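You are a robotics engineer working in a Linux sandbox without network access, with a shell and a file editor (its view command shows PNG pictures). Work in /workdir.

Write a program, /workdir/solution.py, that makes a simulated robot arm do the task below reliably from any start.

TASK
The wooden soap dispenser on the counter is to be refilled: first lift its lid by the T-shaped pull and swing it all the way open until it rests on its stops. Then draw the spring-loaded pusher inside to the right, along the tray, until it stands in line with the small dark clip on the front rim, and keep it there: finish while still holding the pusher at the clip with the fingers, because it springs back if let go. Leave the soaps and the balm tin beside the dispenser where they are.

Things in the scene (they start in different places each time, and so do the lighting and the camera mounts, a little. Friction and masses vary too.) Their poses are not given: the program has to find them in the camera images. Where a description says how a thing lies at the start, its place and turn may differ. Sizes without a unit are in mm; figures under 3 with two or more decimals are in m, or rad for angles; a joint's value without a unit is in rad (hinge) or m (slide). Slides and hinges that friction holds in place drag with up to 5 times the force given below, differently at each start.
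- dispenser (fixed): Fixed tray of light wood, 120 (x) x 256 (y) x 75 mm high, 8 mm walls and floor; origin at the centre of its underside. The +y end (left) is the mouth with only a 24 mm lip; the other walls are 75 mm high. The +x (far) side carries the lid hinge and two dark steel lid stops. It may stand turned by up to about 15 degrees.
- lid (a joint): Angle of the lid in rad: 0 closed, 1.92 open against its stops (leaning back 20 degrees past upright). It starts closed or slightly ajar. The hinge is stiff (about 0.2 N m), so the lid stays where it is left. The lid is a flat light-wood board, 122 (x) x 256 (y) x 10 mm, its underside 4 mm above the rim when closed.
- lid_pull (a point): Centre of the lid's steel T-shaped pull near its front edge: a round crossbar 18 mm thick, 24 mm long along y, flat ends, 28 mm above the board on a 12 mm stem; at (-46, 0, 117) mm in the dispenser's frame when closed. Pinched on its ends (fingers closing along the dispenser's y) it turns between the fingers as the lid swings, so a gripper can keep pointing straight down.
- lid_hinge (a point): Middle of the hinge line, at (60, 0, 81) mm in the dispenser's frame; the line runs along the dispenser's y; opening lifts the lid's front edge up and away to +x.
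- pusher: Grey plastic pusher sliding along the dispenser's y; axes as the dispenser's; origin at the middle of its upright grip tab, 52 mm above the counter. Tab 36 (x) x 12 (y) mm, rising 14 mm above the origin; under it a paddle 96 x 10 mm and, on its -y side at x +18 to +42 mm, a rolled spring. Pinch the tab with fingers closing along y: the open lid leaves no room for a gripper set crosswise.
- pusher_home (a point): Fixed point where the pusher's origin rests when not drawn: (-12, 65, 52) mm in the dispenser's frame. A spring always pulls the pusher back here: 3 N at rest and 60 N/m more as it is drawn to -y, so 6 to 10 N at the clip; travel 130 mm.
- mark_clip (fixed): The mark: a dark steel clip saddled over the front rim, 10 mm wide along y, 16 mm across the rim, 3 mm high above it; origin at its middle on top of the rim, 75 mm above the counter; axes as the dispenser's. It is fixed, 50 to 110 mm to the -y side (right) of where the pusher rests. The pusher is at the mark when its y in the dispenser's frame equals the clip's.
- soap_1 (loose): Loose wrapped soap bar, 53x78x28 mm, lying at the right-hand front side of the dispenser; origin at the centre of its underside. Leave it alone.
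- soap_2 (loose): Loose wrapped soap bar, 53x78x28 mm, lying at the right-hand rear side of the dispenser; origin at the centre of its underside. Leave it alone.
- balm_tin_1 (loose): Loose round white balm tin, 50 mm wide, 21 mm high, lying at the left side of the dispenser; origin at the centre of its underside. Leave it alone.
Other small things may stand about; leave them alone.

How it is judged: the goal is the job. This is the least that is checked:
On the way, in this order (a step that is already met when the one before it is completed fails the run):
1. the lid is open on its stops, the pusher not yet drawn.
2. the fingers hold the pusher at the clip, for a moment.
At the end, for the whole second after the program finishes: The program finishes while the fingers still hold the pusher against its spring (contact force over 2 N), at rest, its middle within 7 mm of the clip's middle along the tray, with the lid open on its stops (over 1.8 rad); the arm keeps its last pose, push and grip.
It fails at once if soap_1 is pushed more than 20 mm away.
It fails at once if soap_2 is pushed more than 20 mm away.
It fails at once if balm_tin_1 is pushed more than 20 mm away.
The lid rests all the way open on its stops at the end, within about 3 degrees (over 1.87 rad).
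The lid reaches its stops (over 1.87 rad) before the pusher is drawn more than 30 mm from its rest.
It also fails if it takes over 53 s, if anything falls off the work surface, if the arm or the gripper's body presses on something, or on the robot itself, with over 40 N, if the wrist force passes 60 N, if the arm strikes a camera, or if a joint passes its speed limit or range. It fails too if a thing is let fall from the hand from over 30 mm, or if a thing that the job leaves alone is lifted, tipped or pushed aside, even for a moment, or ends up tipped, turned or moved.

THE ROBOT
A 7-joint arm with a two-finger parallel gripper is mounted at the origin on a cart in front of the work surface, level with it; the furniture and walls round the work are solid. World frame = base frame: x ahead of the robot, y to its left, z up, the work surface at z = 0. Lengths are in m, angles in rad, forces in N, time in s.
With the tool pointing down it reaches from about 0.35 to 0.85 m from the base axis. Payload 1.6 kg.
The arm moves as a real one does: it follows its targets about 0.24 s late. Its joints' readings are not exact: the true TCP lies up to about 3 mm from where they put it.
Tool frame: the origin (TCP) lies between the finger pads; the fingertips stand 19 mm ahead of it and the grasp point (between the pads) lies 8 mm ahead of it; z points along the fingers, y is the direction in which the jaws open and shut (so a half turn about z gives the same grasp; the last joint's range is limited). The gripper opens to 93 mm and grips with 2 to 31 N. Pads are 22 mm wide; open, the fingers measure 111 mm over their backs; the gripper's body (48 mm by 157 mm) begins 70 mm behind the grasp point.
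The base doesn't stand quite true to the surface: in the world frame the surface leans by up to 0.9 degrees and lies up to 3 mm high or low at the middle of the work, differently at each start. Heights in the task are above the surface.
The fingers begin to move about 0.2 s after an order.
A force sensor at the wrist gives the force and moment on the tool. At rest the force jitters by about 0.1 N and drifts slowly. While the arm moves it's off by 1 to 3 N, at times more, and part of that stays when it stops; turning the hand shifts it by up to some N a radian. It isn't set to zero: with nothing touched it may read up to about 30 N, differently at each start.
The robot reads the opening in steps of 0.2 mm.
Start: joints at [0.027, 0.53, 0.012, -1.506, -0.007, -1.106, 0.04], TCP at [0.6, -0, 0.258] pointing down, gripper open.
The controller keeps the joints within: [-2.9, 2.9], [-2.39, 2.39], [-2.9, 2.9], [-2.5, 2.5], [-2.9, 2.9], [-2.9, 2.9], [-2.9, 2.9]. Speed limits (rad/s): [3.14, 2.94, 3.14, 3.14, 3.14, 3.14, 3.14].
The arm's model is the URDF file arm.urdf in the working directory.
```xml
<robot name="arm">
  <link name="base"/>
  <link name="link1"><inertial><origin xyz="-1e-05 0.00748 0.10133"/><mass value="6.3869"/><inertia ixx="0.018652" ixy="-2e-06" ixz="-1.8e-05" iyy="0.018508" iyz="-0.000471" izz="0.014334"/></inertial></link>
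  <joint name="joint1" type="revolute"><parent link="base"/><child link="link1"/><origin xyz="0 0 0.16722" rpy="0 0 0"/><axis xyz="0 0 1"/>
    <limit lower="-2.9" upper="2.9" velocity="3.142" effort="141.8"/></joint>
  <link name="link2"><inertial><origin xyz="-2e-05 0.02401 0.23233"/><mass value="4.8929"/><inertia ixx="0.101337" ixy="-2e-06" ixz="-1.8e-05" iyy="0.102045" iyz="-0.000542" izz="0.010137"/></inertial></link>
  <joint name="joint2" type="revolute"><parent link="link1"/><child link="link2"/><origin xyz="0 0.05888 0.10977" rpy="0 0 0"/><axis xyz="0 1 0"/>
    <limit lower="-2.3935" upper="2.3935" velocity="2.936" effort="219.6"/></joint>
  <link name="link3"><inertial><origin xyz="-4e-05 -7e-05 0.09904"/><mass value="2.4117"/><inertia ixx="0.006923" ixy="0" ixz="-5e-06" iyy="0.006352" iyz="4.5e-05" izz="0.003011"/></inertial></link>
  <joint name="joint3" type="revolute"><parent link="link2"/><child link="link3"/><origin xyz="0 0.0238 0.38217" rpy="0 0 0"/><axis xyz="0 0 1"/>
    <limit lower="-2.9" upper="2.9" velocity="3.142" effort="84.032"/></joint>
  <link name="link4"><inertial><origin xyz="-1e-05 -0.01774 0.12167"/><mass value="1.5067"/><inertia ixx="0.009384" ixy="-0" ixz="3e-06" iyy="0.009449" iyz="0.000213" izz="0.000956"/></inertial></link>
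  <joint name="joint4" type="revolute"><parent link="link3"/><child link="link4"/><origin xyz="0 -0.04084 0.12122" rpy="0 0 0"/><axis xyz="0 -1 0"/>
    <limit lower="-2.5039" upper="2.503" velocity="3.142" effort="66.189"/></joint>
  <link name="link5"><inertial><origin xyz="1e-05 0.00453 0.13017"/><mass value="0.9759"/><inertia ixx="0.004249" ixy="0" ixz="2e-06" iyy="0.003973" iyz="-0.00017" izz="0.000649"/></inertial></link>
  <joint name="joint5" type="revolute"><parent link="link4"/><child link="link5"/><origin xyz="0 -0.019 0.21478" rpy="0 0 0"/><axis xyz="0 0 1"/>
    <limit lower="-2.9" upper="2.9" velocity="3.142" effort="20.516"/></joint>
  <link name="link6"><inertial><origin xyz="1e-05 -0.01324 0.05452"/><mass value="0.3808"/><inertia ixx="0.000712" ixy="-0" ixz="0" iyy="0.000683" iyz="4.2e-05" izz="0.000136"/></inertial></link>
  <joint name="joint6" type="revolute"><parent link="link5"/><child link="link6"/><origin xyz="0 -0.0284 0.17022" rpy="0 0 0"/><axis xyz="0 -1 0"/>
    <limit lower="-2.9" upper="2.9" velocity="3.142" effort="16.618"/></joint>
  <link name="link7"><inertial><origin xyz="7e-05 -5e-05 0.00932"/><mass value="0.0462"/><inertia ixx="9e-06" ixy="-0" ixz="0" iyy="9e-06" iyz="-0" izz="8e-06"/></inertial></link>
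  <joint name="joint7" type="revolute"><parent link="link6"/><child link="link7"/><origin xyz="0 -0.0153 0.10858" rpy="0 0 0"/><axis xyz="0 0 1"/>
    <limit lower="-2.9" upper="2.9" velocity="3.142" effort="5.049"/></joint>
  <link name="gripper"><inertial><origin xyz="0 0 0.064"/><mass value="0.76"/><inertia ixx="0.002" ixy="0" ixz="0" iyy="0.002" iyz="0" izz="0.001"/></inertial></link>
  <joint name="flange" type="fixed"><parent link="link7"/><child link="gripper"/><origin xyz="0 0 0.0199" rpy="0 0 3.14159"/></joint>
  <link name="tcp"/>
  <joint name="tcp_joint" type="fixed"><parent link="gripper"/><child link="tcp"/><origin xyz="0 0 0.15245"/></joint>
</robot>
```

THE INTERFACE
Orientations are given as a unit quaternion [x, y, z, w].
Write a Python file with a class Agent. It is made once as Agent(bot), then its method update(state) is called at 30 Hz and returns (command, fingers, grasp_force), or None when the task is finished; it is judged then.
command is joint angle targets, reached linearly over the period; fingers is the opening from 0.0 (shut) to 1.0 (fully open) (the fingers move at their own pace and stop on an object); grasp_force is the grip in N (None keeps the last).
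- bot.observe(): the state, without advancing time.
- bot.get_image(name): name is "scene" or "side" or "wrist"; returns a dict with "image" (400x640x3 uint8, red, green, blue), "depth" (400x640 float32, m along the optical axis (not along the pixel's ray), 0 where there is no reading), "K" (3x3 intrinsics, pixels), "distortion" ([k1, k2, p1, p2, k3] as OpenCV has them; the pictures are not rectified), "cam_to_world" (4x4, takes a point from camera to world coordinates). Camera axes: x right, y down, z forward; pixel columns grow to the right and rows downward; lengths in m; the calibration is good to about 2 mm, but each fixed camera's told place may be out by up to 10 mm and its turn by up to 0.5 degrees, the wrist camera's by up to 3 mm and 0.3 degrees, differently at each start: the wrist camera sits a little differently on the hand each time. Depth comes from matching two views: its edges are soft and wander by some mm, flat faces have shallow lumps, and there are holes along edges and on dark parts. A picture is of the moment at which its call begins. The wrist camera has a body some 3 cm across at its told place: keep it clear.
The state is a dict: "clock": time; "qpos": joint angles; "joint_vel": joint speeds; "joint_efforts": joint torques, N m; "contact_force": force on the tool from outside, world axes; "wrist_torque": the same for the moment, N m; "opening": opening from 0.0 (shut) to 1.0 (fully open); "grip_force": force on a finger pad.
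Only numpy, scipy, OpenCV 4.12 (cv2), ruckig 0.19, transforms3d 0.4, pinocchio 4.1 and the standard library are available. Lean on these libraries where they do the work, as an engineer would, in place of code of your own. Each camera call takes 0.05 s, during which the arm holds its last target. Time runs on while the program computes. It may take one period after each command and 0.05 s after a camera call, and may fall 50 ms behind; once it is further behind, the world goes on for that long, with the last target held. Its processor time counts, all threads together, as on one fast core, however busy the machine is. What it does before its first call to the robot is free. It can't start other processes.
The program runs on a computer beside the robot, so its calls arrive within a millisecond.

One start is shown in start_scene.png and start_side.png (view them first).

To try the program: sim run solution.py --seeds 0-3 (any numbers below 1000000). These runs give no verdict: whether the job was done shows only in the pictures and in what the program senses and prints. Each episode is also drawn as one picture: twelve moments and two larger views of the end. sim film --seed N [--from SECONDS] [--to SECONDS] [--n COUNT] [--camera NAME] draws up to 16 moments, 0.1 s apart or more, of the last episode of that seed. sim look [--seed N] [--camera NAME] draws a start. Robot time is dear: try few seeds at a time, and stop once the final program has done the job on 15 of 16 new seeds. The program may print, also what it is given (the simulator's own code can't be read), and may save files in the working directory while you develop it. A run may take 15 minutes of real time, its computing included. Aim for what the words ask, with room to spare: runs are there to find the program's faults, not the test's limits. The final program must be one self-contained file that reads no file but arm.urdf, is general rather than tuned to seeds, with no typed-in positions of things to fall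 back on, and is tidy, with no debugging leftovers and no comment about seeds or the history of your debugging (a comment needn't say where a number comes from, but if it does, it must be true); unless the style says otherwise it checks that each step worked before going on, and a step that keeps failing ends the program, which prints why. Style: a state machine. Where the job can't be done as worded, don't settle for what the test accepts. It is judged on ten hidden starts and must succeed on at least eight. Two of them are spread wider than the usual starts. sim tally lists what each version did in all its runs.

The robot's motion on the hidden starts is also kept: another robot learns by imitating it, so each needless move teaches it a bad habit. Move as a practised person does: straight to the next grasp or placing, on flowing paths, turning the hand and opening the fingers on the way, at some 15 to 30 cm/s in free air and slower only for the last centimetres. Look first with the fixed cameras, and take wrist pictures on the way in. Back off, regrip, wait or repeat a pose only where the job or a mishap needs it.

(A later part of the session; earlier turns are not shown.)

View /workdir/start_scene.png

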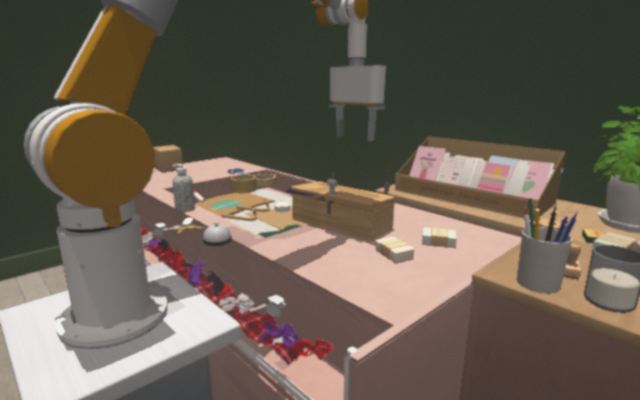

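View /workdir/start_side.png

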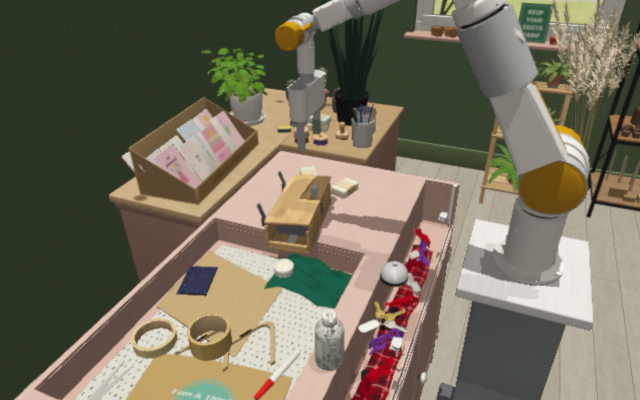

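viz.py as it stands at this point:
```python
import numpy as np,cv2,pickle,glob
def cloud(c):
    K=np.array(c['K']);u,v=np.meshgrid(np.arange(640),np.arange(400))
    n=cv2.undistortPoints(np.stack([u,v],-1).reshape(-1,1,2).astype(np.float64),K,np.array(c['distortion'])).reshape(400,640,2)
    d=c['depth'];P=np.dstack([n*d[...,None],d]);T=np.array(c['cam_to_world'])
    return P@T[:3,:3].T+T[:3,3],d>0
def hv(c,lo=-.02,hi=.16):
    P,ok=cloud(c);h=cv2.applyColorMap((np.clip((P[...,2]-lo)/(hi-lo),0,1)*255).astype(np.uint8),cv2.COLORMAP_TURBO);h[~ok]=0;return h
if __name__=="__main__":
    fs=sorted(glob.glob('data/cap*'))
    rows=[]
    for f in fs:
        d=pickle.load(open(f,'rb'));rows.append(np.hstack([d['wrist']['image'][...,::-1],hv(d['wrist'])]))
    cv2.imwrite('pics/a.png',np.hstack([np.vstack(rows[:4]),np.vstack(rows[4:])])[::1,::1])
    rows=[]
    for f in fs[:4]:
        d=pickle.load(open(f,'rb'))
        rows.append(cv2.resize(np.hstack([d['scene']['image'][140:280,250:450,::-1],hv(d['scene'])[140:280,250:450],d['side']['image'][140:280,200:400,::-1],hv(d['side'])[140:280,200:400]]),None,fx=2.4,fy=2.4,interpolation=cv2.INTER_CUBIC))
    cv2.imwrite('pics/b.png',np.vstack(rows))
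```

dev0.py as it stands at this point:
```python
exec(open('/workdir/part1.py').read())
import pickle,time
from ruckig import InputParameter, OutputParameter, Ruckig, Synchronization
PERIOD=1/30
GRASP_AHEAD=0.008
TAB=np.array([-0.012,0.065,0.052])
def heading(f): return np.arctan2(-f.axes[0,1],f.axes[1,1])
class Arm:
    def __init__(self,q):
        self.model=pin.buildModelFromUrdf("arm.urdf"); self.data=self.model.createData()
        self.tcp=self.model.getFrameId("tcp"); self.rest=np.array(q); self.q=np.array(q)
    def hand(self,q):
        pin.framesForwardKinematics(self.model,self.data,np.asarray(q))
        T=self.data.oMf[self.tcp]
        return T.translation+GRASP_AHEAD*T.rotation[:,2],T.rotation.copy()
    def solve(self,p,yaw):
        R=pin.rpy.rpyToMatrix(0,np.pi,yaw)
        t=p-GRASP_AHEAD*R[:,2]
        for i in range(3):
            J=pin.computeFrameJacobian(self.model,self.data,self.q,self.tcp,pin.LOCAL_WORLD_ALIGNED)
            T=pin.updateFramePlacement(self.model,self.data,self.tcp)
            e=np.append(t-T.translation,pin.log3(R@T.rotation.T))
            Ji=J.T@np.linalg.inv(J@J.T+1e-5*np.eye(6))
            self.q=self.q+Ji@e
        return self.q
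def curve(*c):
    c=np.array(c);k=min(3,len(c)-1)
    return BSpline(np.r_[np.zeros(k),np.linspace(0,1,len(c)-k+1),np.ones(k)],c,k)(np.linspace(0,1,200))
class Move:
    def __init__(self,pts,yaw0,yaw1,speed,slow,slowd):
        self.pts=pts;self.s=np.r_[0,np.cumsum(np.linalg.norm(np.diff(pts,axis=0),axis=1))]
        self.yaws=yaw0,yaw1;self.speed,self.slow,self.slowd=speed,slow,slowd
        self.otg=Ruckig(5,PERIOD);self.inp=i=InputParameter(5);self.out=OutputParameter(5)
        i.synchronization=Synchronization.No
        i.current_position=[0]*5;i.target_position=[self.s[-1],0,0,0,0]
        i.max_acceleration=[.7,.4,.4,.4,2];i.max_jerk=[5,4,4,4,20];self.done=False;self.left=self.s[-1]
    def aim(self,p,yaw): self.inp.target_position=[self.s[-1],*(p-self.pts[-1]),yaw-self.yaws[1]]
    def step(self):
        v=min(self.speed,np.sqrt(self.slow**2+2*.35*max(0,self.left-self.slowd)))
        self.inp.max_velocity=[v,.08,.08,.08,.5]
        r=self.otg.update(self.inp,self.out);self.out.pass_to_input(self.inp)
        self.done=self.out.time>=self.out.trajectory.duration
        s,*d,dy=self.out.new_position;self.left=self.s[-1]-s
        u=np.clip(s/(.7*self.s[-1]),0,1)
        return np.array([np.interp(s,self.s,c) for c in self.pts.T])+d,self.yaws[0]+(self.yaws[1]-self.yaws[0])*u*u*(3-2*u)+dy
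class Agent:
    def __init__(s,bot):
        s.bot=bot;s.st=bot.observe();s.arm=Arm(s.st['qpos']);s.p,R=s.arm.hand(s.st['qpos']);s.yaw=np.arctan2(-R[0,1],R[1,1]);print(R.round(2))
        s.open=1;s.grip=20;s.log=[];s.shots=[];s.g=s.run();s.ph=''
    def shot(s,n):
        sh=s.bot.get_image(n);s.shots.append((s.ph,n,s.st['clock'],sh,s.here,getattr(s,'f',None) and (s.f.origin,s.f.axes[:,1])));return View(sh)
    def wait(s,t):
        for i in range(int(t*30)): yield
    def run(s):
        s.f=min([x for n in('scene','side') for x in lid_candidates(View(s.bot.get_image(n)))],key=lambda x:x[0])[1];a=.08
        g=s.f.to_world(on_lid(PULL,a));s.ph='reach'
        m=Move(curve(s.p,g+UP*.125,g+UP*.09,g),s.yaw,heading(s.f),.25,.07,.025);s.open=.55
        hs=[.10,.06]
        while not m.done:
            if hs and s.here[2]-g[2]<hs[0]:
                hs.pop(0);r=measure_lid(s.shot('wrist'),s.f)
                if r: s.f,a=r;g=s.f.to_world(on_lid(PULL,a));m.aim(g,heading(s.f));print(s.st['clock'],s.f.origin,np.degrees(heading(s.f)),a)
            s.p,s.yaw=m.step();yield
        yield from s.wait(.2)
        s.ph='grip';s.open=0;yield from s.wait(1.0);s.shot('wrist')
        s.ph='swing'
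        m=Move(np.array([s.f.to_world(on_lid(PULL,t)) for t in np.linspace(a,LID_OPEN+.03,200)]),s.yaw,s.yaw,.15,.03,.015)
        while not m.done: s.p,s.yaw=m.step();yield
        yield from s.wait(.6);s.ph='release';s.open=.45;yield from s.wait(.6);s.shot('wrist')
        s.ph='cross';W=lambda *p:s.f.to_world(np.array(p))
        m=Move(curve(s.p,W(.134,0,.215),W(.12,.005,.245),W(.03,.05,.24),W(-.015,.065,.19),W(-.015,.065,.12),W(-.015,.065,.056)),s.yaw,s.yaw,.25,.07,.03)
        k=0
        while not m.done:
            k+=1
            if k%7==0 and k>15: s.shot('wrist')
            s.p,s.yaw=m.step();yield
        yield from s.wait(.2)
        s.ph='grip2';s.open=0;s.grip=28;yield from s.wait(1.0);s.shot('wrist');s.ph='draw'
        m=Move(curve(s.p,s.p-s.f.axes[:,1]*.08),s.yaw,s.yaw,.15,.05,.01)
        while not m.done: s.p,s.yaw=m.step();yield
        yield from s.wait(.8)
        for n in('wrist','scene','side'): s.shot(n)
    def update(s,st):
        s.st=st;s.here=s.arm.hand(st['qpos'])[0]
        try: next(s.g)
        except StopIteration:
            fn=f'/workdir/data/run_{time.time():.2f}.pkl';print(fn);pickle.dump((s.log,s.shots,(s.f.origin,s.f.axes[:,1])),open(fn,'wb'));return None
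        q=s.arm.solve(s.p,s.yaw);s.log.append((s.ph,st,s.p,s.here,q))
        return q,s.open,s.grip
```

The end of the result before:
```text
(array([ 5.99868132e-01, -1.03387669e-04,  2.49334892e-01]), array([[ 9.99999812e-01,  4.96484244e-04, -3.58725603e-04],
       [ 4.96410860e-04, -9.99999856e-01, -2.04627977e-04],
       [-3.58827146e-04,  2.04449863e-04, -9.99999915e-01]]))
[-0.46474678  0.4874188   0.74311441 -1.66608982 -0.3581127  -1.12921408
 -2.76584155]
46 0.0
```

```bash
cd /workdir; sed -i 's/rpyToMatrix(0,np.pi,yaw)/rpyToMatrix(np.pi,0,yaw)/; s/s.yaw=np.arctan2(-R\[0,1\],R\[1,1\]);print(R.round(2))/s.yaw=np.arctan2(R[1,0],R[0,0])/' dev0.py; python3 - <<'E'
s=open('/workdir/dev0.py').read().split('\n',1)[1]
open('/workdir/dev.py','w').write(open('/workdir/part1.py').read()+s)
E
sim run dev.py --seeds 0-1
```

```text
seed 0: ran (13.97 s)
  peaks (forces smoothed over 0.04 s; joint_speed as a share of its limit): {'wrist_N': 19.57, 'joint_speed': 0.19}
  printed:
       pull 158 [[-6.5, 2.3, 7.0], [-11.0, -0.5, 10.2], [-3.2, 7.1, 9.5]] grow -2.77 1.0 397 6
    0.9 [0.5568354  0.00927929 0.00232031] -14.212983279229627 0.010087557537951533
       pull 239 [[-6.6, 2.4, 7.5], [-11.0, 0.0, 10.2], [-0.1, 7.4, 9.6]] grow -2.61 1.0 486 8
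    1.1833 [0.55648106 0.0092409  0.00238694] -14.209109970743912 0.009549823613782451
    /workdir/data/run_1799219147.28.pkl
seed 1: ran (14.37 s, 0.1 s of it while the program computed)
  peaks (forces smoothed over 0.04 s; joint_speed as a share of its limit): {'wrist_N': 18.54, 'joint_speed': 0.19}
  printed:
       pull 177 [[-10.4, 2.0, 7.3], [-11.3, -0.7, 12.4], [-2.4, 7.1, 9.6]] grow -2.92 0.96 390 8
    1.3333 [0.46948986 0.10804972 0.00066132] 12.403300604998767 0.16485686455322424
       pull 229 [[-5.0, 2.7, 7.8], [-11.3, -0.4, 10.8], [0.9, 7.4, 9.4]] grow -2.79 0.98 452 6
    1.5833 [0.46877279 0.10838802 0.00071793] 12.407116928351499 0.1642330795944086
    /workdir/data/run_1799219150.03.pkl
seed 0 drawn, picture: /workdir/pics/film_10_0.png
seed 1 drawn, picture: /workdir/pics/film_10_1.png
2 run
```

View /workdir/pics/film_10_0.png

```bash
cd /workdir; cat > t2.py <<'E'
import pickle,glob,sys,numpy as np,cv2
from part1 import *
from viz import hv
np.set_printoptions(precision=1,suppress=True,linewidth=200)
fs=sorted(glob.glob('data/run*'))
for k,f in enumerate(fs[-2:]):
    log,shots,fr=pickle.load(open(f,'rb'));F=Frame(*fr)
    f0=log[0][1]['contact_force']
    for ph,st,p,h,q in log[::(4 if k==0 else 6)]:
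        l=F.to_local(h);d=l-HINGE;ang=np.arctan2(d[2],-d[0]);fo=(st['contact_force']-f0)@F.axes
        print(ph,'%.2f'%st['clock'],F.to_local(p)*1e3,l*1e3,'r%.1f a%.3f'%(np.hypot(d[0],d[2])*1e3,ang-.3274),fo,'ft %.1f fr %.1f'%(fo@[np.sin(ang),0,np.cos(ang)],fo@[-np.cos(ang),0,np.sin(ang)]),'%.1f %.1f'%(st['opening']*93,st['grip_force']))
    ims=[np.hstack([s[3]['image'][...,::-1],hv(s[3],0,.21)]) for s in shots if s[1]=='wrist']
    ims+=[ims[0]*0]*(len(ims)%2)
    cv2.imwrite(f'pics/s{k}.png',np.vstack([np.hstack(ims[i:i+2]) for i in range(0,len(ims),2)]))
E
python3 t2.py
```

View /workdir/pics/s0.png

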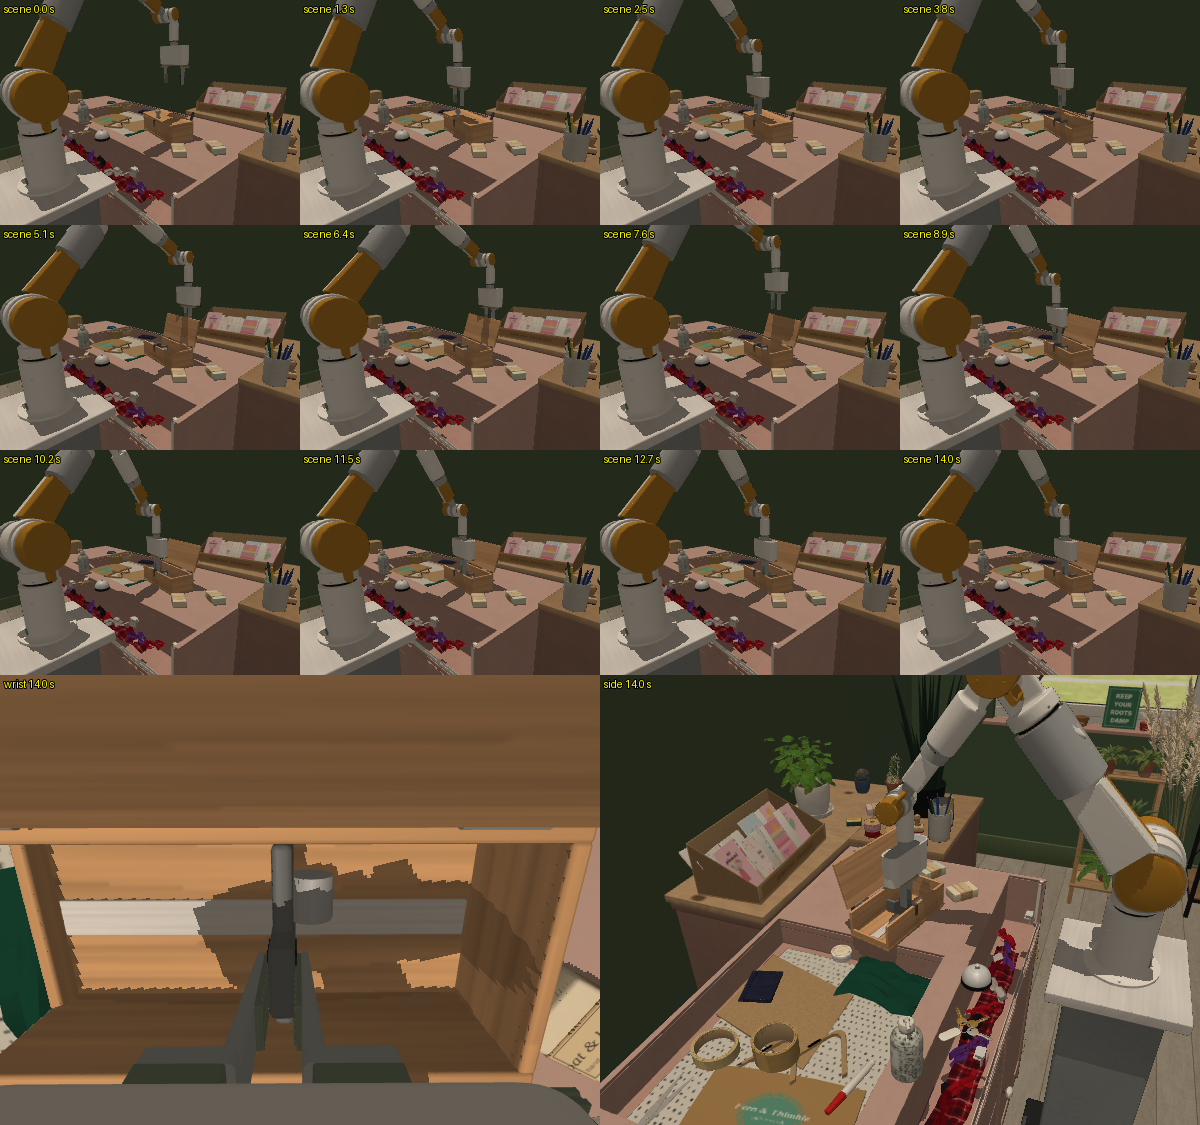

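```text
reach 0.00 [ 44.3   4.3 246.6] [ 44.4   4.3 246.6] r166.4 a1.149 [0. 0. 0.] ft 0.0 fr 0.0 93.0 0.0
reach 0.23 [ 40.5   4.1 246.7] [ 44.4   4.3 246.6] r166.4 a1.150 [-0. -0. -0.] ft -0.0 fr -0.0 93.0 0.0
reach 0.37 [ 25.3   3.3 246.2] [ 44.2   4.3 246.5] r166.3 a1.148 [0.  0.4 0.4] ft 0.0 fr 0.4 82.8 0.0
reach 0.50 [ -1.5   1.9 241.7] [ 37.1   3.8 245.7] r166.3 a1.105 [0.4 0.1 0.4] ft 0.4 fr 0.3 54.5 0.0
reach 0.63 [-28.    0.4 223. ] [ 20.5   3.1 244.5] r168.2 a1.006 [-0.3  0.9 -0.5] ft -0.4 fr -0.4 51.3 0.0
reach 0.77 [-38.2  -0.5 193.7] [ -2.7   2.2 237.8] r168.8 a0.863 [-1.5 -1.1  2.4] ft -0.5 fr 2.8 51.1 0.0
reach 0.90 [-40.4  -0.8 171.5] [-22.6   1.2 219.7] r161.4 a0.707 [ 0.1 -1.2 -0.2] ft -0.0 fr -0.2 51.1 0.0
reach 1.08 [-43.4   0.2 151.6] [-36.1  -0.  189.5] r144.9 a0.518 [0.9 1.1 0.4] ft 0.9 fr -0.4 51.1 0.0
reach 1.27 [-45.2   0.3 139.4] [-40.9   0.2 164.8] r131.2 a0.366 [ 1.4  0.1 -0.2] ft 0.7 fr -1.2 51.1 0.0
reach 1.40 [-45.6   0.2 134.6] [-43.9   0.2 150.5] r125.0 a0.262 [ 1.6  1.1 -0.7] ft 0.3 fr -1.8 51.1 0.0
reach 1.53 [-45.6   0.1 126.1] [-44.6   0.3 141.8] r121.0 a0.199 [ 1.5  0.3 -0.3] ft 0.5 fr -1.4 51.1 0.0
reach 1.67 [-45.7   0.  118.8] [-44.9   0.3 134.7] r117.8 a0.146 [ 2.7 -0.3  0.2] ft 1.4 fr -2.3 51.1 0.0
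reach 1.80 [-45.7  -0.  118. ] [-45.4  -0.  126.5] r114.8 a0.080 [ 1.5  0.2 -0.3] ft 0.3 fr -1.5 51.1 0.0
reach 1.93 [-45.7  -0.  118. ] [-45.9  -0.1 120.7] r113.1 a0.032 [ 2.6  0.1 -0. ] ft 0.9 fr -2.4 51.1 0.0
grip 2.07 [-45.7  -0.  118. ] [-45.7   0.3 119.1] r112.4 a0.018 [ 2.2 -0.1 -0.3] ft 0.5 fr -2.2 51.1 0.0
grip 2.20 [-45.7  -0.  118. ] [-45.5   0.2 118.7] r112.1 a0.016 [ 1.8 -0.1 -0.1] ft 0.5 fr -1.8 51.1 0.0
grip 2.33 [-45.7  -0.  118. ] [-45.5   0.1 118.5] r112.0 a0.014 [ 2.   0.4 -0.1] ft 0.6 fr -2.0 32.6 0.0
grip 2.47 [-45.7  -0.  118. ] [-45.6   1.4 118.2] r112.0 a0.012 [0.6 2.9 2.3] ft 2.4 fr 0.3 23.8 20.0
grip 2.60 [-45.7  -0.  118. ] [-45.6   1.4 118.2] r112.0 a0.012 [0.5 3.1 4.1] ft 4.0 fr 0.9 23.8 20.0
grip 2.73 [-45.7  -0.  118. ] [-45.6   1.4 118.2] r111.9 a0.012 [0.3 4.1 5.2] ft 5.0 fr 1.5 23.8 20.0
grip 2.87 [-45.7  -0.  118. ] [-45.6   1.3 118.2] r112.0 a0.011 [0.2 4.1 5.7] ft 5.4 fr 1.7 23.8 20.0
grip 3.00 [-45.7  -0.  118. ] [-45.6   1.4 118.2] r112.0 a0.012 [0.4 4.  5.6] ft 5.4 fr 1.5 23.8 20.0
swing 3.18 [-45.    0.  119.9] [-45.6   1.4 118.2] r111.9 a0.012 [0.3 4.2 5.5] ft 5.3 fr 1.6 23.8 20.0
swing 3.32 [-40.2  -0.  130.9] [-45.6   1.3 118.3] r112.0 a0.012 [2.5 4.5 1.1] ft 1.9 fr -2.0 23.8 20.0
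swing 3.45 [-30.1  -0.  147.5] [-44.8   1.3 120.5] r112.0 a0.033 [  5.4   6.6 -10.5] ft -7.9 fr -8.7 23.8 20.0
swing 3.58 [-16.8  -0.  162.4] [-40.5   1.4 130.5] r112.0 a0.130 [  2.7   6.2 -10.4] ft -8.2 fr -7.0 23.8 20.0
swing 3.72 [ -1.2   0.  174.8] [-32.4   1.4 144.4] r112.1 a0.274 [-1.6  5.8 -8.3] ft -7.8 fr -3.4 23.8 20.0
swing 3.85 [ 16.5  -0.  184.1] [-21.4   1.5 157.9] r112.0 a0.430 [-5.   6.2 -4.5] ft -6.7 fr 0.6 23.8 20.0
swing 3.98 [ 35.5   0.  190.2] [ -7.    1.6 170.5] r111.8 a0.601 [-10.7   5.9   2.1] ft -7.3 fr 8.1 23.8 20.0
swing 4.12 [ 55.3   0.  192.8] [ 10.1   1.8 180.7] r111.5 a0.779 [-12.2   4.9  10.5] ft -6.2 fr 14.8 23.8 20.0
swing 4.25 [ 75.3  -0.  191.9] [ 30.7   1.8 188.2] r111.1 a0.976 [-10.1   4.3  13.7] ft -6.2 fr 15.9 23.8 20.0
swing 4.38 [ 94.7  -0.  187.4] [ 52.1   2.  191.8] r111.1 a1.172 [-9.3  5.9 13.1] ft -8.3 fr 13.7 23.8 20.0
swing 4.52 [111.3   0.  180.5] [ 73.1   2.1 191.4] r111.1 a1.362 [-4.6  5.5 12. ] ft -6.0 fr 11.4 23.8 20.0
swing 4.65 [119.   -0.  176.1] [ 92.9   2.2 187.4] r111.4 a1.543 [-1.7  5.6 12.2] ft -5.2 fr 11.1 23.8 20.0
swing 4.78 [123.    0.  173.5] [108.1   2.2 181.9] r111.7 a1.688 [-0.7  5.2 12.1] ft -5.8 fr 10.6 23.8 20.0
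swing 4.92 [125.8  -0.  171.5] [116.5   2.2 177.7] r112.0 a1.772 [ 0.   6.1 11.3] ft -5.7 fr 9.8 23.8 20.0
swing 5.05 [129.   -0.  169.1] [121.4   2.2 174.9] r112.2 a1.823 [-0.4  5.7 10. ] ft -5.8 fr 8.2 23.8 20.0
swing 5.18 [132.   -0.  166.7] [125.1   2.3 172.6] r112.3 a1.861 [-0.3  5.   9.3] ft -5.6 fr 7.5 23.8 20.0
swing 5.32 [132.7  -0.  166.1] [128.5   2.3 170.2] r112.4 a1.898 [0.2 5.8 9. ] ft -5.3 fr 7.3 23.8 20.0
swing 5.45 [132.7  -0.  166.1] [131.1   2.3 168.3] r112.6 a1.927 [ 0.4  5.8 10. ] ft -6.0 fr 8.0 23.8 20.0
swing 5.58 [132.7  -0.  166.1] [132.1   2.3 167.5] r112.6 a1.938 [0.3 5.9 9.7] ft -6.0 fr 7.7 23.8 20.0
swing 5.72 [132.7  -0.  166.1] [132.3   2.3 167.4] r112.6 a1.940 [0.3 5.9 9.4] ft -5.8 fr 7.4 23.8 20.0
swing 5.85 [132.7  -0.  166.1] [132.3   2.3 167.3] r112.6 a1.941 [0.1 5.8 9.5] ft -6.0 fr 7.4 23.8 20.0
release 5.98 [132.7  -0.  166.1] [132.4   2.3 167.3] r112.6 a1.941 [0.  5.8 9.5] ft -6.1 fr 7.3 23.8 20.0
release 6.12 [132.7  -0.  166.1] [132.4   2.3 167.3] r112.6 a1.942 [0.1 5.9 9.5] ft -6.0 fr 7.3 23.8 20.0
release 6.25 [132.7  -0.  166.1] [132.4  -0.3 166.3] r111.9 a1.948 [ 1.7 -0.4  0.2] ft 1.2 fr 1.2 37.9 0.0
release 6.38 [132.7  -0.  166.1] [132.4  -1.2 165.3] r111.2 a1.953 [ 2.1 -0.  -0.1] ft 1.7 fr 1.2 41.5 0.0
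release 6.52 [132.7  -0.  166.1] [132.5  -1.3 165.3] r111.2 a1.953 [ 2.  -0.1 -0.1] ft 1.6 fr 1.3 41.9 0.0
cross 6.70 [132.7   0.  168.1] [132.5  -1.3 165.3] r111.2 a1.954 [2.1 0.  0. ] ft 1.6 fr 1.4 41.9 0.0
cross 6.83 [132.8   0.1 180.3] [132.4  -1.3 165.3] r111.2 a1.953 [ 2.3 -0.   0.1] ft 1.7 fr 1.5 41.9 0.0
cross 6.97 [131.1   1.  204.7] [131.6  -1.4 169.3] r113.6 a1.924 [ 2.  -0.2 -0.4] ft 1.8 fr 0.9 41.9 0.0
cross 7.10 [117.1   7.2 232.3] [131.8  -0.6 184.2] r125.7 a1.851 [2.5 0.4 0.4] ft 1.8 fr 1.8 41.9 0.0
cross 7.23 [ 88.3  21.  240.5] [128.1   1.5 207.8] r143.9 a1.737 [ 1.8  1.  -0.6] ft 1.8 fr 0.3 41.9 0.0
cross 7.42 [ 58.4  35.4 238.5] [105.7  13.8 234.2] r159.9 a1.533 [1.  0.2 1.3] ft 0.6 fr 1.5 41.9 0.0
cross 7.55 [ 29.5  48.5 228.7] [ 84.1  24.2 239.6] r160.4 a1.394 [ 3.4  0.4 -0.1] ft 3.4 fr 0.4 41.9 0.0
cross 7.73 [  5.5  58.  208.1] [ 50.4  40.2 236.4] r155.7 a1.182 [1.1 0.9 0.7] ft 1.2 fr 0.6 41.9 0.0
cross 7.92 [ -8.2  62.7 178.3] [ 21.1  53.3 220.1] r144.4 a0.971 [0.8 2.3 1.6] ft 1.3 fr 1.4 41.9 0.0
cross 8.05 [-13.3  64.4 145.7] [  4.9  59.5 201.9] r132.9 a0.816 [ 1.2  0.5 -0.6] ft 0.8 fr -1.1 41.9 0.0
cross 8.23 [-14.6  64.9 118.6] [ -7.4  63.9 167.6] r109.8 a0.582 [1.6 0.3 0.8] ft 1.7 fr -0.3 41.9 0.0
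cross 8.37 [-14.9  65.   99.9] [-11.6  65.1 143.7] r95.2 a0.392 [ 1.6 -1.7 -0.2] ft 0.9 fr -1.3 41.9 0.0
cross 8.55 [-15.   65.   84.1] [-13.8  65.  115.8] r81.6 a0.113 [ 2.4 -0.6 -0.5] ft 0.5 fr -2.4 41.9 0.0
cross 8.68 [-15.   65.   77.5] [-13.9  64.9 100.4] r76.4 a-0.071 [ 2.5 -0.8 -0.7] ft -0.1 fr -2.6 41.9 0.0
cross 8.87 [-15.   65.   73.8] [-15.1  65.1  84. ] r75.2 a-0.287 [ 1.5 -0.2 -1. ] ft -0.9 fr -1.6 41.9 0.0
cross 9.05 [-15.   65.   65.3] [-14.7  65.5  77.2] r74.8 a-0.378 [ 1.7 -0.8  0.3] ft 0.2 fr -1.7 41.9 0.0
cross 9.18 [-15.   65.   57.4] [-14.7  65.6  72. ] r75.2 a-0.447 [ 2.2 -0.3  0.3] ft 0.0 fr -2.2 41.9 0.0
cross 9.37 [-15.  65.  56.] [-15.1  65.1  62.1] r77.5 a-0.574 [ 2.1 -0.  -0.1] ft -0.6 fr -2.0 41.9 0.0
cross 9.50 [-15.  65.  56.] [-15.3  64.9  57.7] r78.8 a-0.627 [ 1.8 -0.2 -0.1] ft -0.6 fr -1.7 41.9 0.0
grip2 9.63 [-15.  65.  56.] [-15.   65.   56.8] r78.8 a-0.639 [ 2.4 -0.1  0.1] ft -0.7 fr -2.3 41.9 0.0
grip2 9.77 [-15.  65.  56.] [-14.8  65.1  56.7] r78.7 a-0.642 [ 1.9 -0.1  0.1] ft -0.5 fr -1.9 41.9 0.0
grip2 9.90 [-15.  65.  56.] [-14.9  65.   56.4] r78.8 a-0.645 [ 1.9 -0.1 -0. ] ft -0.6 fr -1.8 23.4 0.0
grip2 10.03 [-15.  65.  56.] [-14.9  65.9  56.2] r78.9 a-0.647 [2.1 2.8 6. ] ft 5.1 fr -3.8 11.8 28.0
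grip2 10.17 [-15.  65.  56.] [-14.9  65.9  56.2] r78.9 a-0.647 [1.4 2.5 6.2] ft 5.4 fr -3.3 11.8 28.0
grip2 10.30 [-15.  65.  56.] [-15.   65.9  56.2] r79.0 a-0.647 [1.6 2.5 6.2] ft 5.4 fr -3.4 11.8 28.0
grip2 10.43 [-15.  65.  56.] [-14.9  65.9  56.2] r78.9 a-0.647 [1.6 2.4 6. ] ft 5.2 fr -3.5 11.8 28.0
grip2 10.57 [-15.  65.  56.] [-14.9  65.9  56.2] r78.9 a-0.647 [1.5 2.4 6.1] ft 5.3 fr -3.3 11.8 28.0
draw 10.75 [-15.  63.  56.] [-14.9  66.   56.2] r78.9 a-0.647 [1.4 2.6 6.1] ft 5.3 fr -3.2 11.8 28.0
draw 10.88 [-15.  51.  56.] [-14.9  65.8  56.2] r78.9 a-0.647 [0.1 3.3 7.4] ft 7.0 fr -2.4 11.8 28.0
draw 11.02 [-15.   31.6  56. ] [-14.9  62.1  56.2] r78.9 a-0.647 [-0.3  4.   9.7] ft 9.3 fr -2.7 11.8 28.0
draw 11.15 [-15.   11.8  56. ] [-14.8  50.2  56.2] r78.8 a-0.647 [-1.6  5.   8.5] ft 8.6 fr -1.2 11.8 28.0
draw 11.28 [-15.  -2.  56.] [-14.7  33.3  56.3] r78.7 a-0.647 [-1.6  5.6  9.2] ft 9.2 fr -1.3 11.8 28.0
draw 11.42 [-15.   -7.8  56. ] [-14.6  16.4  56.3] r78.6 a-0.646 [-0.3  5.2  6.8] ft 6.6 fr -1.9 11.8 28.0
draw 11.55 [-15.  -13.5  56. ] [-14.6   4.6  56.4] r78.6 a-0.646 [-0.4  7.   8.5] ft 8.2 fr -2.2 11.8 28.0
draw 11.68 [-15. -15.  56.] [-14.5  -2.9  56.4] r78.5 a-0.646 [-0.1  6.9 10.1] ft 9.6 fr -3.0 11.8 28.0
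draw 11.82 [-15. -15.  56.] [-14.5  -8.   56.4] r78.5 a-0.646 [-0.3  7.3  9.2] ft 8.9 fr -2.6 11.8 28.0
draw 11.95 [-15. -15.  56.] [-14.5 -10.   56.4] r78.4 a-0.646 [0.4 7.9 9.2] ft 8.6 fr -3.3 11.8 28.0
draw 12.08 [-15. -15.  56.] [-14.5 -10.7  56.4] r78.4 a-0.646 [-0.   8.   9.6] ft 9.1 fr -3.0 11.8 28.0
draw 12.22 [-15. -15.  56.] [-14.5 -10.9  56.4] r78.4 a-0.646 [-0.2  8.1  9.6] ft 9.2 fr -2.8 11.8 28.0
draw 12.35 [-15. -15.  56.] [-14.5 -10.9  56.4] r78.5 a-0.646 [0.  8.1 9.6] ft 9.1 fr -3.0 11.8 28.0
draw 12.48 [-15. -15.  56.] [-14.5 -10.9  56.4] r78.5 a-0.646 [-0.1  8.1  9.7] ft 9.3 fr -3.0 11.8 28.0
reach 0.00 [ 104.8 -133.7  248.9] [ 104.9 -133.7  248.9] r173.8 a1.504 [0. 0. 0.] ft 0.0 fr 0.0 93.0 0.0
reach 0.40 [  97.4 -127.2  248.9] [ 104.9 -133.7  249. ] r173.9 a1.504 [ 0.1 -0.1  0.1] ft 0.1 fr 0.1 93.0 0.0
reach 0.60 [  70.  -103.1  248.3] [  99.4 -128.9  248.6] r172.2 a1.475 [ 0.5 -0.   0. ] ft 0.5 fr 0.1 54.5 0.0
reach 0.80 [ 32.7 -70.4 244.7] [  77.7 -109.6  248.1] r168.1 a1.349 [-0.  -0.8  0.3] ft -0.0 fr 0.3 51.3 0.0
reach 1.00 [ -4.  -38.2 234.1] [ 44.6 -80.4 246.4] r166.1 a1.150 [ 0.6 -0.4  1.5] ft 0.7 fr 1.4 51.1 0.0
reach 1.20 [-32.4 -13.3 204.4] [  9.1 -48.3 238.1] r165.1 a0.930 [ 0.9  0.6 -0.5] ft 0.7 fr -0.7 51.1 0.0
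reach 1.45 [-38.7  -6.7 171.2] [-26.1 -17.8 207.5] r153.1 a0.646 [ 2.5  1.7 -0.9] ft 1.6 fr -2.1 51.1 0.0
reach 1.70 [-38.4  -0.4 155.8] [-36.8  -6.7 175.9] r135.5 a0.448 [ 0.1  0.5 -0.6] ft -0.4 fr -0.5 51.1 0.0
reach 1.90 [-38.7  -0.  150.2] [-37.9  -2.3 160.7] r126.3 a0.356 [1.5 1.  0.6] ft 1.4 fr -0.7 51.1 0.0
reach 2.10 [-38.7   0.  137.4] [-38.1  -0.5 152.8] r121.6 a0.305 [1.1 0.9 0.1] ft 0.8 fr -0.8 51.1 0.0
reach 2.30 [-38.7   0.  133.8] [-38.5  -0.2 141.7] r115.8 a0.225 [2.  0.9 0. ] ft 1.1 fr -1.7 51.1 0.0
grip 2.50 [-38.7   0.  133.8] [-38.9  -0.1 135.2] r112.8 a0.174 [ 1.3  0.9 -0. ] ft 0.6 fr -1.2 51.1 0.0
grip 2.70 [-38.7   0.  133.8] [-38.5  -0.  134.5] r112.1 a0.170 [1.  0.7 0.2] ft 0.6 fr -0.8 51.1 0.0
grip 2.90 [-38.7   0.  133.8] [-38.6  -1.2 134.2] r112.0 a0.167 [ 1.4 -3.6  2.2] ft 2.6 fr -0.2 23.8 20.0
grip 3.10 [-38.7   0.  133.8] [-38.6  -1.2 134.2] r112.0 a0.167 [ 1.3 -3.9  3. ] ft 3.2 fr 0.3 23.8 20.0
grip 3.30 [-38.7   0.  133.8] [-38.6  -1.2 134.1] r112.0 a0.167 [ 1.  -4.8  3.5] ft 3.5 fr 0.8 23.8 20.0
swing 3.50 [-38.7   0.  133.9] [-38.6  -1.2 134.1] r112.0 a0.167 [ 1.3 -4.5  3.4] ft 3.6 fr 0.5 23.8 20.0
swing 3.75 [-33.6   0.  142.4] [-38.6  -1.2 134.1] r112.0 a0.167 [ 2.  -4.7  2.7] ft 3.3 fr -0.5 23.8 20.0
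swing 3.95 [-15.1   0.  164. ] [-36.3  -1.2 138.3] r112.1 a0.209 [  3.3  -7.3 -12. ] ft -8.6 fr -9.0 23.8 20.0
swing 4.15 [  9.5   0.  180.9] [-24.4  -1.2 154.9] r112.2 a0.392 [-1.4 -6.8 -6.2] ft -5.6 fr -3.0 23.8 20.0
swing 4.35 [ 37.8  -0.  190.7] [ -4.4  -1.1 172.6] r112.0 a0.630 [-7.4 -5.4  2.3] ft -4.7 fr 6.1 23.8 20.0
swing 4.55 [ 67.6   0.  192.7] [ 22.6  -0.9 185.9] r111.4 a0.900 [-9.3 -3.7 15.1] ft -3.7 fr 17.4 23.8 20.0
swing 4.75 [ 96.9  -0.  186.7] [ 54.9  -0.7 191.9] r111.0 a1.198 [-5.4 -3.2 13.3] ft -4.7 fr 13.6 23.8 20.0
swing 4.95 [118.1   0.  176.7] [ 85.8  -0.5 189.1] r111.1 a1.478 [-3.9 -3.7 10.9] ft -6.3 fr 9.7 23.8 20.0
swing 5.15 [121.9  -0.  174.3] [110.1  -0.3 180.6] r111.5 a1.709 [ 0.2 -3.2 10.9] ft -4.7 fr 9.8 23.8 20.0
swing 5.35 [126.5  -0.  171. ] [119.1  -0.3 175.7] r111.7 a1.801 [-0.7 -3.1  8.4] ft -5.0 fr 6.8 23.8 20.0
swing 5.55 [131.3  -0.  167.3] [124.   -0.3 172.7] r111.8 a1.853 [-0.1 -2.8  7.9] ft -4.6 fr 6.4 23.8 20.0
swing 5.75 [132.7   0.  166.1] [128.9  -0.2 169.2] r112.0 a1.906 [ 0.4 -1.6  7.6] ft -4.4 fr 6.2 23.8 20.0
swing 5.95 [132.7   0.  166.1] [131.5  -0.2 167.2] r112.0 a1.936 [ 0.2 -2.3  7.7] ft -4.8 fr 6.0 23.8 20.0
swing 6.15 [132.7   0.  166.1] [132.   -0.2 166.9] r112.1 a1.941 [ 0.1 -2.4  7.6] ft -4.8 fr 5.9 23.8 20.0
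release 6.35 [132.7   0.  166.1] [132.1  -0.2 166.9] r112.1 a1.942 [-0.  -2.5  7.6] ft -4.9 fr 5.8 23.8 20.0
release 6.55 [132.7   0.  166.1] [132.1  -0.2 166.8] r112.1 a1.942 [ 0.1 -2.4  7.6] ft -4.9 fr 5.9 23.8 20.0
release 6.75 [132.7   0.  166.1] [132.4   1.5 165.6] r111.3 a1.952 [1.2 0.7 0.2] ft 0.8 fr 0.9 41.3 0.0
cross 6.95 [132.7   0.  166.2] [132.4   1.1 165.5] r111.3 a1.952 [0.9 0.9 0.1] ft 0.7 fr 0.6 41.9 0.0
cross 7.20 [132.8   0.  176.1] [132.5   0.5 165.6] r111.4 a1.952 [1.  0.7 0. ] ft 0.8 fr 0.7 41.9 0.0
cross 7.40 [129.6   1.7 212.3] [131.9  -0.  172.4] r116.3 a1.910 [ 0.7 -0.  -0.5] ft 0.9 fr 0.1 41.9 0.0
cross 7.60 [ 95.8  17.4 239.7] [130.    1.  201.7] r139.5 a1.769 [ 1.4  0.5 -0.5] ft 1.5 fr 0.3 41.9 0.0
cross 7.85 [ 51.   38.8 236.9] [101.5  15.7 236.6] r161.0 a1.504 [0.1 1.9 0.3] ft 0.0 fr 0.3 41.9 0.0
cross 8.10 [ 10.7  56.1 214.3] [ 57.   37.  237.7] r156.8 a1.224 [-0.2  1.5  0.9] ft -0.2 fr 0.9 41.9 0.0
cross 8.35 [-10.1  63.4 170.2] [ 17.5  54.5 215.7] r141.3 a0.938 [-0.1  1.4 -0.1] ft -0.1 fr -0.0 41.9 0.0
cross 8.60 [-14.4  64.8 124.3] [ -3.8  62.9 174.3] r113.1 a0.644 [ 0.5  2.6 -1.1] ft -0.2 fr -1.2 41.9 0.0
cross 8.80 [-14.9  65.   95.5] [-10.6  64.9 138. ] r90.7 a0.352 [ 1.3 -0.  -0.2] ft 0.7 fr -1.2 41.9 0.0
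cross 9.05 [-15.   65.   78.4] [-12.7  65.4 104.3] r76.3 a-0.017 [ 2.   0.4 -0.6] ft 0.0 fr -2.1 41.9 0.0
cross 9.30 [-15.   65.   72.1] [-14.7  65.   82.6] r74.7 a-0.306 [ 1.6  1.1 -0.1] ft -0.0 fr -1.6 41.9 0.0
cross 9.55 [-15.   65.   58.8] [-14.4  65.2  73.5] r74.8 a-0.428 [1.4 1.2 0.5] ft 0.4 fr -1.5 41.9 0.0
cross 9.80 [-15.  65.  56.] [-15.2  64.9  60.6] r77.9 a-0.592 [1.  0.2 1. ] ft 0.7 fr -1.2 41.9 0.0
grip2 10.00 [-15.  65.  56.] [-15.1  65.   56.9] r78.8 a-0.638 [ 1.2  0.7 -0.2] ft -0.5 fr -1.1 41.9 0.0
grip2 10.20 [-15.  65.  56.] [-14.8  65.   56.6] r78.7 a-0.643 [1.2 0.6 0.3] ft -0.1 fr -1.2 41.9 0.0
grip2 10.40 [-15.  65.  56.] [-14.9  64.1  56.3] r78.9 a-0.646 [ 1.5 -1.   3.3] ft 2.7 fr -2.5 11.8 28.0
grip2 10.60 [-15.  65.  56.] [-14.9  64.1  56.3] r78.9 a-0.646 [ 1.6 -1.2  3.3] ft 2.6 fr -2.6 11.8 28.0
grip2 10.80 [-15.  65.  56.] [-14.9  64.2  56.2] r78.9 a-0.647 [ 1.6 -2.2  4.5] ft 3.8 fr -3.0 11.8 28.0
draw 11.00 [-15.  65.  56.] [-14.9  64.2  56.2] r78.9 a-0.647 [ 1.9 -2.9  5.6] ft 4.7 fr -3.5 11.8 28.0
draw 11.25 [-15.   55.1  56. ] [-14.9  64.2  56.2] r78.9 a-0.647 [ 1.8 -2.3  5.9] ft 5.0 fr -3.6 11.8 28.0
draw 11.45 [-15.   26.6  56. ] [-14.9  59.9  56.2] r78.9 a-0.648 [-1.9  4.6 13.1] ft 13.1 fr -2.3 11.8 28.0
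draw 11.65 [-15.    0.4  56. ] [-14.7  37.8  56.2] r78.7 a-0.648 [-2.6  5.4 14.1] ft 14.2 fr -2.0 11.8 28.0
draw 11.85 [-15.   -9.1  56. ] [-14.5  12.7  56.2] r78.6 a-0.649 [-2.4  7.4 14.9] ft 14.9 fr -2.4 11.8 28.0
draw 12.05 [-15. -15.  56.] [-14.4  -1.7  56.1] r78.5 a-0.650 [-0.6  7.9 13.7] ft 13.2 fr -3.8 11.8 28.0
draw 12.25 [-15. -15.  56.] [-14.3  -9.1  56.1] r78.4 a-0.650 [-1.   8.8 13.8] ft 13.5 fr -3.4 11.8 28.0
draw 12.45 [-15. -15.  56.] [-14.3 -11.   56.1] r78.4 a-0.650 [-0.9  8.5 14. ] ft 13.6 fr -3.6 11.8 28.0
draw 12.65 [-15. -15.  56.] [-14.3 -11.4  56.1] r78.4 a-0.650 [-0.9  8.7 14.1] ft 13.6 fr -3.6 11.8 28.0
draw 12.85 [-15. -15.  56.] [-14.4 -11.4  56.1] r78.4 a-0.650 [-0.9  8.8 14. ] ft 13.6 fr -3.6 11.8 28.0
```

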